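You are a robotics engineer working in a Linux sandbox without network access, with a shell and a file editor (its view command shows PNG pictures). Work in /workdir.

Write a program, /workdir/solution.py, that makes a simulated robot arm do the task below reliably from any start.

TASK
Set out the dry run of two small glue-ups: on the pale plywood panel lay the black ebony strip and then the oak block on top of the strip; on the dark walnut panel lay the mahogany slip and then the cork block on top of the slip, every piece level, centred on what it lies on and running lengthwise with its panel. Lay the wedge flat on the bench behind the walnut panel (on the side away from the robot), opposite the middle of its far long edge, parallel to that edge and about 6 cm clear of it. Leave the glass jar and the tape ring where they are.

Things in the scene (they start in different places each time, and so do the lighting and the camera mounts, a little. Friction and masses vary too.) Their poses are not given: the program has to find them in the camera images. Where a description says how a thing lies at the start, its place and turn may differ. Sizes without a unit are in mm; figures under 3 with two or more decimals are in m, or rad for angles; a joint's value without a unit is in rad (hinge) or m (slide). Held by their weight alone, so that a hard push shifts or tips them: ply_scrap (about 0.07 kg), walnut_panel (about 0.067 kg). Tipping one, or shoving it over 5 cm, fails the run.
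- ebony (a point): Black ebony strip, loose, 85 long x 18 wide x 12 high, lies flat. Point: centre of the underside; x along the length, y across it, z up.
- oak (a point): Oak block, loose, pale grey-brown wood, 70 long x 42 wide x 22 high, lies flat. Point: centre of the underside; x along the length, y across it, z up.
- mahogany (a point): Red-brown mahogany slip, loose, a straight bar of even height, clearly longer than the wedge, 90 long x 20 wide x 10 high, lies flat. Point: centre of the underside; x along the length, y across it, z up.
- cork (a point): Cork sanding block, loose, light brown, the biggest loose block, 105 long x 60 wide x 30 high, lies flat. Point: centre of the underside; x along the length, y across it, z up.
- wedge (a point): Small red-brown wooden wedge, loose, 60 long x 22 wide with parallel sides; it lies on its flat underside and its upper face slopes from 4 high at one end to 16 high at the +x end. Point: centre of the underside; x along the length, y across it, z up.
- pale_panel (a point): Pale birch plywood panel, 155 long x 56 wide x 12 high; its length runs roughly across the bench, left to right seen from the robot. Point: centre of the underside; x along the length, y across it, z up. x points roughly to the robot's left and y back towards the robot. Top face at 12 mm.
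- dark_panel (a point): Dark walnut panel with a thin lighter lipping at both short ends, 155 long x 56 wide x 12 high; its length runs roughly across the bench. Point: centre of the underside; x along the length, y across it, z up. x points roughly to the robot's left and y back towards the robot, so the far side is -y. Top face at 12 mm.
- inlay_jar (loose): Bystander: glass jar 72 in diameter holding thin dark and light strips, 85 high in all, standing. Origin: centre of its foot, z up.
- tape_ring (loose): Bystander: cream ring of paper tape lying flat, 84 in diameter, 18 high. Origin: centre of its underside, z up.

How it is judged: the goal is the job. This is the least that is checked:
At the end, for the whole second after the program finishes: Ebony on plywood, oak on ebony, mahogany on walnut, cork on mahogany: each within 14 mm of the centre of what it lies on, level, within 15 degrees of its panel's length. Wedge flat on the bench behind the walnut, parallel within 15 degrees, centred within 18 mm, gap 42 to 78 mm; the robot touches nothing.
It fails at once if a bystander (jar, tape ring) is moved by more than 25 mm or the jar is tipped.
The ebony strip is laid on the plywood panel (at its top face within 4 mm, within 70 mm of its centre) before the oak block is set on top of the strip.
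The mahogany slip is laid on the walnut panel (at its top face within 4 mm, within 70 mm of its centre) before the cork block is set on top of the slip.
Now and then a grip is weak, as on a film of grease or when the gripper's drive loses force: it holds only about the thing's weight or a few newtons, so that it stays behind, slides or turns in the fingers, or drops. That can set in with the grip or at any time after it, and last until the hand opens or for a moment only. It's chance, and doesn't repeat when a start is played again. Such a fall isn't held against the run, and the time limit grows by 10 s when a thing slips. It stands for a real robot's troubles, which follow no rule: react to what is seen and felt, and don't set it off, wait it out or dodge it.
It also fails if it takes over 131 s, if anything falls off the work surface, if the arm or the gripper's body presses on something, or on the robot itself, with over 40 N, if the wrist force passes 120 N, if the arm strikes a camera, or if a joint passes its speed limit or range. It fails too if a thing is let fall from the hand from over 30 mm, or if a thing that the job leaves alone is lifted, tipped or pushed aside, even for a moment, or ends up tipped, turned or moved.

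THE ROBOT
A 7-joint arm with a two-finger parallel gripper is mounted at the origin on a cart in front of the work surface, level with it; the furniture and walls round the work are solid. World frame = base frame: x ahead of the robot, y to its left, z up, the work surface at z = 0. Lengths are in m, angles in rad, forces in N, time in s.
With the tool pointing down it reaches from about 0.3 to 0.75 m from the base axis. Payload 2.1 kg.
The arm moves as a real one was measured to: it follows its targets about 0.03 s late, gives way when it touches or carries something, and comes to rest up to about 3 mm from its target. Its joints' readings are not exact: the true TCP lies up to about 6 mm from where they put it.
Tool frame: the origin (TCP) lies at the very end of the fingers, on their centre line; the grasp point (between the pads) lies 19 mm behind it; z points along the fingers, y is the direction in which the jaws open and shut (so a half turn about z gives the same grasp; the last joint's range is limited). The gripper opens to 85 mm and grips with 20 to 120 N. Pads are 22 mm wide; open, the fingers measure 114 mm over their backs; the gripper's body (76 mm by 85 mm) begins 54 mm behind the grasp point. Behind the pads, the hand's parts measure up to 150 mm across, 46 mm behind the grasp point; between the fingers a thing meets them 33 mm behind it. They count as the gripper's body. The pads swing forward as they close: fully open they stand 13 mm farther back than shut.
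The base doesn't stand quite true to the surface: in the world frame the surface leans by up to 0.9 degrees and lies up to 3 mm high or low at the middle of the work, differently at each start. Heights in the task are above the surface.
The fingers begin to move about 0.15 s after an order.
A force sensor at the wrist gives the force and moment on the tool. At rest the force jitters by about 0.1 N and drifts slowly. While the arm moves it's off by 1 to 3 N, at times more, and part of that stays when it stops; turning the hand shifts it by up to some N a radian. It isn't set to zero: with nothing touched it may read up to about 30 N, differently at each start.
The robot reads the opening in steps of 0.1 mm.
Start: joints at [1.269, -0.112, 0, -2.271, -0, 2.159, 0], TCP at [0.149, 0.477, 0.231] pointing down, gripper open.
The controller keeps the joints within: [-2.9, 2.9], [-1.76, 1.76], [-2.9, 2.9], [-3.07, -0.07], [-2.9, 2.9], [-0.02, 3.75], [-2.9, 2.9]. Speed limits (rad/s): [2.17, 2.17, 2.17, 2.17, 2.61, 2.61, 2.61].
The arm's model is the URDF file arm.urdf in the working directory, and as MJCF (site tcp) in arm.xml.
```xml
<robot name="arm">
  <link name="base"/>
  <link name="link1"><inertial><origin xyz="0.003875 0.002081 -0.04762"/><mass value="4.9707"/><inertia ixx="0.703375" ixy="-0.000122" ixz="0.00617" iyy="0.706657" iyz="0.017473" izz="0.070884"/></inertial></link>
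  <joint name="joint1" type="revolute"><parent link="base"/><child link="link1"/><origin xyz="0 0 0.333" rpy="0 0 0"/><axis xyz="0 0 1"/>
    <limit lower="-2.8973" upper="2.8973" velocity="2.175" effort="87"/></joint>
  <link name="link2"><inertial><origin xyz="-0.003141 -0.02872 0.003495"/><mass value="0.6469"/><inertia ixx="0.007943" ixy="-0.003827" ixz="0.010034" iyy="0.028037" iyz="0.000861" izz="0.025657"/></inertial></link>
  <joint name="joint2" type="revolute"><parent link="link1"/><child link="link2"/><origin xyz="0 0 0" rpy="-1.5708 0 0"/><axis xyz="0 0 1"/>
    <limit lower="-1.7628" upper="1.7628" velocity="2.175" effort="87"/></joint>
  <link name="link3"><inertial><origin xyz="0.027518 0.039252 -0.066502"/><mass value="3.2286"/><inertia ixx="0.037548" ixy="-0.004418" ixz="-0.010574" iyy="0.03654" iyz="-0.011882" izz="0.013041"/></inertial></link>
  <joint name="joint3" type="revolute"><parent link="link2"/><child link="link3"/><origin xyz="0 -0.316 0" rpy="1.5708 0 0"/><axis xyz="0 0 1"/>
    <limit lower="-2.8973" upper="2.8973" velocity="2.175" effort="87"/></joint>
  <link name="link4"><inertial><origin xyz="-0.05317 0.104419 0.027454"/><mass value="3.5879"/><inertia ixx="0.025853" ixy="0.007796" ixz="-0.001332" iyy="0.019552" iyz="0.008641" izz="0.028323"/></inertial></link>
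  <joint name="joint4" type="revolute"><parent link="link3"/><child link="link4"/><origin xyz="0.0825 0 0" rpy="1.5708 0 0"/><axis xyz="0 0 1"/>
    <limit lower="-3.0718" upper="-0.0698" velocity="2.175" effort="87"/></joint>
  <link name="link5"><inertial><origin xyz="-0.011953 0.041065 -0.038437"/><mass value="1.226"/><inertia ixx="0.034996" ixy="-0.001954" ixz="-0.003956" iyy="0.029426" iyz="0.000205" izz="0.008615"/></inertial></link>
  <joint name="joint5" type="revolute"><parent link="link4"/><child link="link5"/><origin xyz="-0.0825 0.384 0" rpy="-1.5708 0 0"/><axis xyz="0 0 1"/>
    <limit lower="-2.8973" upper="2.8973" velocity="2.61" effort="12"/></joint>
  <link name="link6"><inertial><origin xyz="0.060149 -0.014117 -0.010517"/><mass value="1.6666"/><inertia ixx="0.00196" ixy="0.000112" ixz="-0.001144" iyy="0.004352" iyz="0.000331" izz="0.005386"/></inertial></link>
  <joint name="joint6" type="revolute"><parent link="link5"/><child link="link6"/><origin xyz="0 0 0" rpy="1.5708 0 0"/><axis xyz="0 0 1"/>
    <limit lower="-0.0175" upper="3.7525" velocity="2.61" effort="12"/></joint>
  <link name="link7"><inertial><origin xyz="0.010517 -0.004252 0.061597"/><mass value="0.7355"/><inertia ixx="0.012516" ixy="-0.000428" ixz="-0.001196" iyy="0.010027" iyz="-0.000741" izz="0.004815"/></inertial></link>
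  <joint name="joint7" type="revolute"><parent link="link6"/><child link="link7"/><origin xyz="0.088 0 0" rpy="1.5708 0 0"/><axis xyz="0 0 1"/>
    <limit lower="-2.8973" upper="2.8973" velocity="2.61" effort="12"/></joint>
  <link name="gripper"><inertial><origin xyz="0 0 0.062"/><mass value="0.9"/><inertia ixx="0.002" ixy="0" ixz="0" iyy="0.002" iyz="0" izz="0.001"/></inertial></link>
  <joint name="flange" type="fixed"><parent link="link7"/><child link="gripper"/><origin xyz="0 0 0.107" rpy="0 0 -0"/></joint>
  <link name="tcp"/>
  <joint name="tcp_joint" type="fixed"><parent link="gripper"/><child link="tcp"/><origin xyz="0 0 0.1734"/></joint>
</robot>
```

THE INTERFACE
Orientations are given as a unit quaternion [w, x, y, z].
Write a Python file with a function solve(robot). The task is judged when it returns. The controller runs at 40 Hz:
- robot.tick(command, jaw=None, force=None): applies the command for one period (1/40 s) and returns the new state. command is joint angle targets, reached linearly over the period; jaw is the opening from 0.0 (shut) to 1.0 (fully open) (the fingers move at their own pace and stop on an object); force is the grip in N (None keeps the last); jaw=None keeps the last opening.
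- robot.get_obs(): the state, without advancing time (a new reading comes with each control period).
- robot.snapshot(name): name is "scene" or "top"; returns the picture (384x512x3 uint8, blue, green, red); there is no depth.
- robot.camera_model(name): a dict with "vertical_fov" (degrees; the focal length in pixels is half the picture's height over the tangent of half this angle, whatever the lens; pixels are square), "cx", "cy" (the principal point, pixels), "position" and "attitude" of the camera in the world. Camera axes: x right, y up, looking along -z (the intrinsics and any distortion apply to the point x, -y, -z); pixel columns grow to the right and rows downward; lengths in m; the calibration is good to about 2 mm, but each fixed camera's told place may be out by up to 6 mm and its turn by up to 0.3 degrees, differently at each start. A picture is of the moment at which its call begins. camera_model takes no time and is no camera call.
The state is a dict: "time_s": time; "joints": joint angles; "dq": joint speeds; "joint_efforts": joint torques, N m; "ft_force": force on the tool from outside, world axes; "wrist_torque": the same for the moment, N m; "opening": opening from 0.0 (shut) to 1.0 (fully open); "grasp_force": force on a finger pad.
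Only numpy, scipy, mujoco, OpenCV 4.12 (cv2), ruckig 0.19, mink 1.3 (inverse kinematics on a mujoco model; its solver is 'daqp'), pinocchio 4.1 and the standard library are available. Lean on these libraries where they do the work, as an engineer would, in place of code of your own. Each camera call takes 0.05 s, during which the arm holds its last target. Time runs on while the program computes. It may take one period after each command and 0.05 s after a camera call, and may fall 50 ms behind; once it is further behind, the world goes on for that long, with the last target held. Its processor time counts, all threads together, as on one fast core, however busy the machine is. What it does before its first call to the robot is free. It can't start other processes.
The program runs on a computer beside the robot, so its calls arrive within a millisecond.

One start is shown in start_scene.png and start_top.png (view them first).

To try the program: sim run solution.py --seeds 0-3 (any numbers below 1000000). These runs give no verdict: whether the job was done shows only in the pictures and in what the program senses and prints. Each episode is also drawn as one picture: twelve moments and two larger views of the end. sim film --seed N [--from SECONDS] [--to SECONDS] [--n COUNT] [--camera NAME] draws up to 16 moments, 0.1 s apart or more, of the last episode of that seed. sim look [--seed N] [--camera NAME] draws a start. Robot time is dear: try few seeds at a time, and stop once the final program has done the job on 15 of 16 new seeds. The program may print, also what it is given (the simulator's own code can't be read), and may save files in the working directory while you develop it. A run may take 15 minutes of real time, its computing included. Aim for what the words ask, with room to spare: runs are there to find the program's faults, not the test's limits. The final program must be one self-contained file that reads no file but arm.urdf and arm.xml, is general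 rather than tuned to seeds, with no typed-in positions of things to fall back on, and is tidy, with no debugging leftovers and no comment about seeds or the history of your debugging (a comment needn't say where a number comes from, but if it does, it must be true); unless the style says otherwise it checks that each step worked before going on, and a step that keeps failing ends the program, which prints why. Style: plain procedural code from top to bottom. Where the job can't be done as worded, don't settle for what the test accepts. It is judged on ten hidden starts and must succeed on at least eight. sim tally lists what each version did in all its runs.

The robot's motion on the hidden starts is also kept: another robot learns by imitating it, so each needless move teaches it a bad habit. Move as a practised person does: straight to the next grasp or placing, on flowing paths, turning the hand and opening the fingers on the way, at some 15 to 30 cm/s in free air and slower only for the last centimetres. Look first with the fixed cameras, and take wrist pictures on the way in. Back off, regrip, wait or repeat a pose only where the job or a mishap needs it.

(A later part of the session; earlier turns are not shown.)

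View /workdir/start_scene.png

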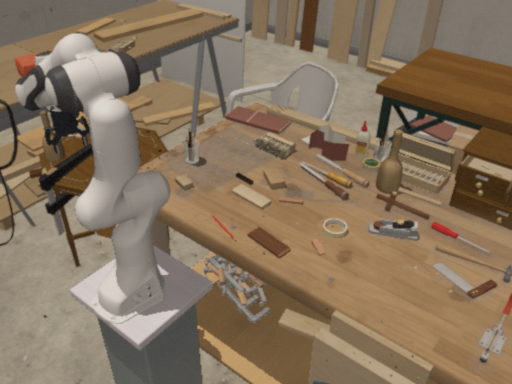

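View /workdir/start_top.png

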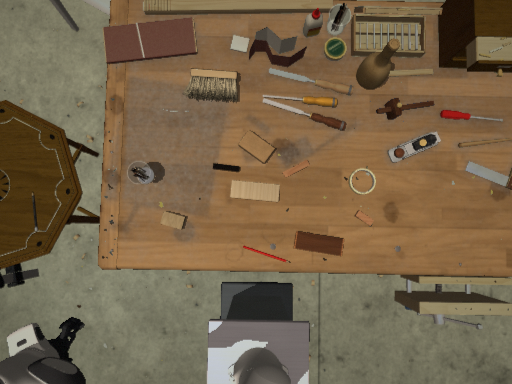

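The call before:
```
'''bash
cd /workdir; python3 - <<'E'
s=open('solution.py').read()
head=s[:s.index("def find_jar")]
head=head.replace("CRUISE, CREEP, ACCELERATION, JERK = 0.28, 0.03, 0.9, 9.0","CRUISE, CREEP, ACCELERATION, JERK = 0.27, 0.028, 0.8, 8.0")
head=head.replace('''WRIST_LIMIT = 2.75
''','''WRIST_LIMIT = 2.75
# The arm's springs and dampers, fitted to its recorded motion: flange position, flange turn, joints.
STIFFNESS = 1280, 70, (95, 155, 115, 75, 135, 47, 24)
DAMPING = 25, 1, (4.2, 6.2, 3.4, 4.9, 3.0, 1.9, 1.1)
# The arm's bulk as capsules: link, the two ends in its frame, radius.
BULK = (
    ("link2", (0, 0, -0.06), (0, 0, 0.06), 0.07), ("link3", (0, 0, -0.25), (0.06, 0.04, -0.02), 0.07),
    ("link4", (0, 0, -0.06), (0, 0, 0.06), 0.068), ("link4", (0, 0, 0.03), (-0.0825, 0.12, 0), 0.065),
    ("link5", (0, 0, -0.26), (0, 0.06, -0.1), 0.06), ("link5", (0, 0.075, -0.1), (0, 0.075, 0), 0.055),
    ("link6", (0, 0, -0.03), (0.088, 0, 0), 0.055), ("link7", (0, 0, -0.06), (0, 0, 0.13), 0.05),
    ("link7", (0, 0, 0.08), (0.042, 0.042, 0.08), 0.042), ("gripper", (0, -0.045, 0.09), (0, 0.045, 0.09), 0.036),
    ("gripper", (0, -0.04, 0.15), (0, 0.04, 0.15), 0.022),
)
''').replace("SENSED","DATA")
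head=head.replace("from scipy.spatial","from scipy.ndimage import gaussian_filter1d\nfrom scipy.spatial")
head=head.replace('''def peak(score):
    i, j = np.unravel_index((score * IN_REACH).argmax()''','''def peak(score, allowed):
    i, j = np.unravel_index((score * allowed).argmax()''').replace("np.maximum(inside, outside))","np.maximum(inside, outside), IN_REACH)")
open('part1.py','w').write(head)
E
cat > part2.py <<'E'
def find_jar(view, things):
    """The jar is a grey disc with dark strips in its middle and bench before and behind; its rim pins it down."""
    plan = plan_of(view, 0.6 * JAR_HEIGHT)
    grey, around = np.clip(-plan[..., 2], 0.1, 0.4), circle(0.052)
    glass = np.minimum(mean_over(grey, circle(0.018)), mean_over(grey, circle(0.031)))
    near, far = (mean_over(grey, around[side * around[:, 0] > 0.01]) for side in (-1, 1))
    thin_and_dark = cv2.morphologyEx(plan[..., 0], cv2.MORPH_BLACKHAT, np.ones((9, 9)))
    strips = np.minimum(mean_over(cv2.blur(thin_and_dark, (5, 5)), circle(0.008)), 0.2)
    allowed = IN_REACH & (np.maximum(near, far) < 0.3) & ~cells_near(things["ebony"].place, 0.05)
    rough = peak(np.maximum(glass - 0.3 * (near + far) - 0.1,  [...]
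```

View /workdir/m2.png

View /workdir/m.png

```text
4 jar [0.612 0.39 ] [0.618 0.402]
5 jar [0.57  0.387] [0.573 0.402]
7 jar [0.564 0.384] [0.567 0.399]
10 jar [0.6   0.387] [0.603 0.399]
17 jar [0.621 0.378] [0.621 0.39 ]
20 jar [0.603 0.366] [0.603 0.381]
22 jar [0.54  0.474] [0.276 0.048]
24 jar [0.612 0.372] [0.273 0.084]
27 jar [0.603 0.387] [0.603 0.402]
28 jar [0.636 0.39 ] [0.636 0.402]
29 jar [0.588 0.378] [0.591 0.39 ]
30 jar [0.606 0.375] [0.615 0.39 ]
32 jar [0.609 0.363] [0.612 0.375]
38 jar [0.552 0.384] [0.552 0.399]
43 jar [0.609 0.363] [0.612 0.375]
47 jar [0.609 0.384] [0.615 0.399]
48 jar [0.597 0.366] [0.6   0.381]
50 jar [0.594 0.378] [0.597 0.393]
52 jar [0.6   0.369] [0.606 0.387]
53 jar [0.618 0.375] [0.618 0.387]
[0.52 0.34 0.31 0.37 0.24 0.48 0.43] [0.62 0.48 0.38 0.48 0.47 0.57 0.58] 0.46515866800000083
1 t24 dq0.49 q7[-2.7,-0.0] zmax0.07 cpu0.01 wed ebo [wed] mah [pal] [ebo] oak [dar] [mah] cor [oak] ASIDE [cor] 
2 t24 dq0.49 q7[-2.2,-0.0] zmax0.08 cpu0.01 mah cor [dar] [mah] ebo [cor] wed [pal] [ebo] oak [wed] ASIDE [oak] 
3 t25 dq0.43 q7[-2.1,-0.0] zmax0.10 cpu0.01 ebo(room11 sh11 p0.25 o44) mah [pal] [ebo] oak [dar] [mah] wed [oak] cor [wed] ASIDE [cor] 
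4 t22 dq0.49 q7[-2.4,-0.0] zmax0.07 cpu0.01 ebo wed [pal] [ebo] mah [wed] oak [dar] [mah] cor [oak] ASIDE [cor] 
5 t24 dq0.55 q7[-2.0,-0.0] zmax0.08 cpu0.01 ebo mah [pal] [ebo] cor [dar] [mah] wed oak [wed] [cor] ASIDE [oak] 
6 t22 dq0.51 q7[-2.5,-0.0] zmax0.07 cpu0.01 ebo oak [pal] [ebo] wed [oak] mah cor [dar] [mah] [wed] ASIDE [cor] 
7 t25 dq0.43 q7[-2.7,-0.0] zmax0.08 cpu0.01 ebo wed [pal] [ebo] mah cor [dar] [mah] [wed] oak [cor] ASIDE [oak] 
8 t22 dq0.44 q7[-2.4,-0.0] zmax0.08 cpu0.01 mah ebo [dar] [mah] oak [pal] [ebo] cor [oak] wed ASIDE [wed] [cor] 
9 t23 dq0.50 q7[-1.9,-0.0] zmax0.08 cpu0.01 mah ebo [dar] [mah] cor [pal] [ebo] wed oak [wed] [cor] ASIDE [oak] 
10 t23 dq0.55 q7[-2.1,-0.0] zmax0.07 cpu0.01 ebo wed [pal] [ebo] mah [wed] oak [dar] [mah] cor [oak] ASIDE [cor] 
11 t24 dq0.45 q7[-2.1,-0.0] zmax0.08 cpu0.01 mah ebo [dar] [mah] wed [ebo] [pal] cor [wed] oak [cor] ASIDE [oak] 
12 t23 dq0.50 q7[-2.0,-0.0] zmax0.07 cpu0.01 mah ebo [dar] [mah] cor [pal] [ebo] oak [cor] wed [oak] ASIDE [wed] 
13 t23 dq0.50 q7[-2.1,-0.0] zmax0.07 cpu0.01 mah ebo [dar] [mah] wed [ebo] [pal] oak [wed] cor [oak] ASIDE [cor] 
14 t22 dq0.44 q7[-2.3,-0.0] zmax0.07 cpu0.01 mah ebo [dar] [mah] oak [pal] [ebo] cor [oak] wed ASIDE [wed] [cor] 
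15 t25 dq0.37 q7[-2.4,-0.0] zmax0.06 cpu0.01 mah ebo [dar] [mah] oak [pal] [ebo] wed(room11 sh8 p0 o48) [oak] cor [wed] ASIDE [cor] 
16 t23 dq0.47 q7[-2.4,-0.0] zmax0.08 cpu0.01 mah ebo [dar] [mah] wed [ebo] [pal] cor [wed] oak [cor] ASIDE [oak] 
17 t25 dq0.53 q7[-2.0,-0.0] zmax0.08 cpu0.01 wed mah [wed] ebo [mah] [dar] cor [pal] [ebo] oak [cor] ASIDE [oak] 
18 t23 dq0.56 q7[-2.7,-0.0] zmax0.11 cpu0.08 ebo mah [pal] [ebo] cor(room7 sh27 p0.5 o76) [dar] [mah] wed [cor] oak [wed] ASIDE [oak] 
19 t26 dq0.48 q7[-2.0,-0.0] zmax0.09 cpu0.01 ebo mah [pal] [ebo] oak [dar] [mah] cor [oak] wed [cor] ASIDE [wed] 
20 t25 dq0.51 q7[-2.3,-0.0] zmax0.07 cpu0.01 wed ebo [wed] mah [pal] [ebo] oak [dar] [mah] cor [oak] ASIDE [cor] 
21 t23 dq0.47 q7[-1.9,-0.0] zmax0.07 cpu0.01 ebo mah [pal] [ebo] oak [dar] [mah] wed [oak] cor ASIDE [cor] [wed] 
22 t24 dq0.57 q7[-2.5,-0.0] zmax0.08 cpu0.01 wed mah [wed] ebo(room10 sh11 p0 o44) [dar] [mah] cor [pal] [ebo] oak [cor] ASIDE [oak] 
23 t25 dq0.50 q7[-2.2,-0.0] zmax0.08 cpu0.01 wed mah [wed] ebo [dar] [mah] cor [pal] [ebo] oak [cor] ASIDE [oak] 
24 t25 dq0.52 q7[-2.7,-0.0] zmax0.09 cpu0.01 mah wed ebo [dar] [wed] [mah] cor [pal] [ebo] oak [cor] ASIDE [oak] 
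25 t24 dq0.52 q7[-2.4,-0.0] zmax0.07 cpu0.01 ebo wed [pal] [ebo] mah oak [dar] [mah] [wed] cor [oak] ASIDE [cor] 
26 t24 dq0.41 q7[-2.6,-0.0] zmax0.08 cpu0.01 mah ebo [dar] [mah] oak [pal] [ebo] cor [oak] wed [cor] ASIDE [wed] 
27 t24 dq0.47 q7[-2.6,-0.0] zmax0.08 cpu0.01 mah ebo [mah] [dar] wed [pal] [ebo] cor oak [cor] [wed] ASIDE [oak] 
28 t26 dq0.44 q7[-1.9,2.6] zmax0.08 cpu0.01 mah wed [dar] [mah] ebo [wed] cor [ebo] [pal] oak [cor] ASIDE [oak] 
29 t22 dq0.51 q7[-2.4,-0.0] zmax0.07 cpu0.01 ebo mah [pal] [ebo] wed oak [dar] [wed] [mah] cor [oak] ASIDE [cor] 
30 t24 dq0.57 q7[-2.6,-0.0] zmax0.07 cpu0.01 wed mah ebo [dar] [mah] [wed] oak [pal] [ebo] cor [oak] ASIDE [cor] 
31 t24 dq0.55 q7[-2.6,-0.0] zmax0.07 cpu0.01 wed ebo [wed] mah [pal] [ebo] oak [dar] [mah] cor [oak] ASIDE [cor] 
32 t24 dq0.55 q7[-2.3,-0.0] zmax0.07 cpu0.01 wed ebo [wed] mah [pal] [ebo] oak [dar] [mah] cor [oak] ASIDE [cor] 
33 t25 dq0.41 q7[-2.3,-0.0] zmax0.10 cpu0.03 mah ASIDE [mah] cor ebo [cor] oak [pal] [ebo] wed(room4 sh0 p0 o48) [oak] ASIDE [wed] 
34 t24 dq0.54 q7[-2.3,-0.0] zmax0.08 cpu0.01 wed(room8 sh8 p0.25 o48) ebo [wed] mah [pal] [ebo] cor [dar] [mah] oak [cor] ASIDE [oak] 
35 t25 dq0.41 q7[-2.5,-0.0] zmax0.10 cpu0.02 ebo mah [pal] [ebo] cor [dar] [mah] wed(room8 sh8 p0 o48) oak [wed] [cor] ASIDE [oak] 
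36 t23 dq0.50 q7[-2.3,-0.0] zmax0.08 cpu0.01 mah ebo [dar] [mah] oak [pal] [ebo] cor [oak] wed ASIDE [wed] [cor] 
37 t24 dq0.51 q7[-2.1,-0.0] zmax0.07 cpu0.01 ebo mah [pal] [ebo] oak [dar] [mah] wed [oak] cor [wed] ASIDE [cor] 
38 t24 dq0.47 q7[-2.1,-0.0] zmax0.08 cpu0.01 mah wed [mah] ebo [dar] [wed] cor [ebo] [pal] oak [cor] ASIDE [oak] 
39 t23 dq0.53 q7[-2.0,-0.0] zmax0.08 cpu0.01 mah ebo [dar] [mah] wed [pal] [ebo] cor [wed] oak [cor] ASIDE [oak] 
40 t24 dq0.56 q7[-2.0,-0.0] zmax0.07 cpu0.01 ebo mah [pal] [ebo] oak [dar] [mah] wed [oak] cor [wed] ASIDE [cor] 
41 t23 dq0.48 q7[-2.0,-0.0] zmax0.07 cpu0.01 mah wed [dar] [mah] ebo [wed] oak [pal] [ebo] cor [oak] ASIDE [cor] 
42 t24 dq0.58 q7[-2.5,-0.0] zmax0.08 cpu0.01 mah ebo [mah] [dar] wed [pal] [ebo] cor oak [cor] [wed] ASIDE [oak] 
43 t24 dq0.57 q7[-2.3,-0.0] zmax0.07 cpu0.01 ebo mah [pal] [ebo] oak [dar] [mah] wed [oak] cor ASIDE [cor] [wed] 
44 t24 dq0.53 q7[-2.0,-0.0] zmax0.08 cpu0.01 wed mah [wed] ebo [dar] [mah] cor [pal] [ebo] oak [cor] ASIDE [oak] 
45 t22 dq0.51 q7[-1.8,-0.0] zmax0.07 cpu0.01 ebo wed [pal] [ebo] mah [wed] oak [dar] [mah] cor [oak] ASIDE [cor] 
46 t26 dq0.49 q7[-2.2,-0.0] zmax0.08 cpu0.05 mah wed(room3 sh-16 p0 o48) [dar] [mah] ebo [wed] cor [ebo] oak [cor] ASIDE [oak] 
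47 t24 dq0.46 q7[-2.7,-0.0] zmax0.11 cpu0.01 mah wed [dar] [mah] ebo [wed] oak [pal] [ebo] cor [oak] ASIDE [cor] 
48 t24 dq0.47 q7[-2.0,-0.0] zmax0.08 cpu0.01 mah ebo [dar] [mah] cor [pal] [ebo] wed [cor] oak [wed] ASIDE [oak] 
49 t25 dq0.51 q7[-2.2,-0.0] zmax0.08 cpu0.01 wed mah ebo [mah] [wed] [dar] cor [pal] [ebo] oak [cor] ASIDE [oak] 
50 t25 dq0.51 q7[-2.2,-0.0] zmax0.08 cpu0.01 wed mah [wed] ebo [mah] [dar] cor [pal] [ebo] oak [cor] ASIDE [oak] 
51 t23 dq0.54 q7[-2.3,-0.0] zmax0.07 cpu0.01 wed mah ebo [dar] [mah] [wed] oak [pal] [ebo] cor [oak] ASIDE [cor] 
52 t23 dq0.51 q7[-2.3,-0.0] zmax0.08 cpu0.01 mah ebo [dar] [mah] wed [pal] [ebo] cor [wed] oak [cor] ASIDE [oak] 
53 t23 dq0.55 q7[-2.4,-0.0] zmax0.08 cpu0.01 wed mah ebo [dar] [mah] [wed] cor [pal] [ebo] oak [cor] ASIDE [oak] 
54 t24 dq0.43 q7[-2.5,-0.0] zmax0.08 cpu0.01 ebo wed [pal] [ebo] mah cor [dar] [mah] [wed] oak [cor] ASIDE [oak] 
55 t24 dq0.53 q7[-2.4,-0.0] zmax0.07 cpu0.01 ebo oak [pal] [ebo] wed [oak] mah [wed] cor [dar] [mah] ASIDE [cor] 
56 t24 dq0.44 q7[-2.5,-0.0] zmax0.07 cpu0.01 mah ebo [dar] [mah] oak [pal] [ebo] wed [oak] cor [wed] ASIDE [cor] 
57 t23 dq0.49 q7[-2.4,-0.0] zmax0.07 cpu0.02 ebo wed(room11 sh16 p0 o48) [pal] [ebo] oak [wed] mah [oak] cor [dar] [mah] ASIDE [cor] 
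58 t25 dq0.48 q7[-2.1,-0.0] zmax0.08 cpu0.01 ebo wed [pal] [ebo] mah [wed] cor [dar] [mah] oak [cor] ASIDE [oak] 
59 t24 dq0.55 q7[-1.8,-0.0] zmax0.07 cpu0.01 wed ebo [wed] mah [pal] [ebo] oak [dar] [mah] cor [oak] ASIDE [cor] 
60 t23 dq0.54 q7[-2.3,-0.0] zmax0.07 cpu0.01 mah ebo [dar] [mah] oak [pal] [ebo] wed [oak] cor ASIDE [cor] [wed]
```

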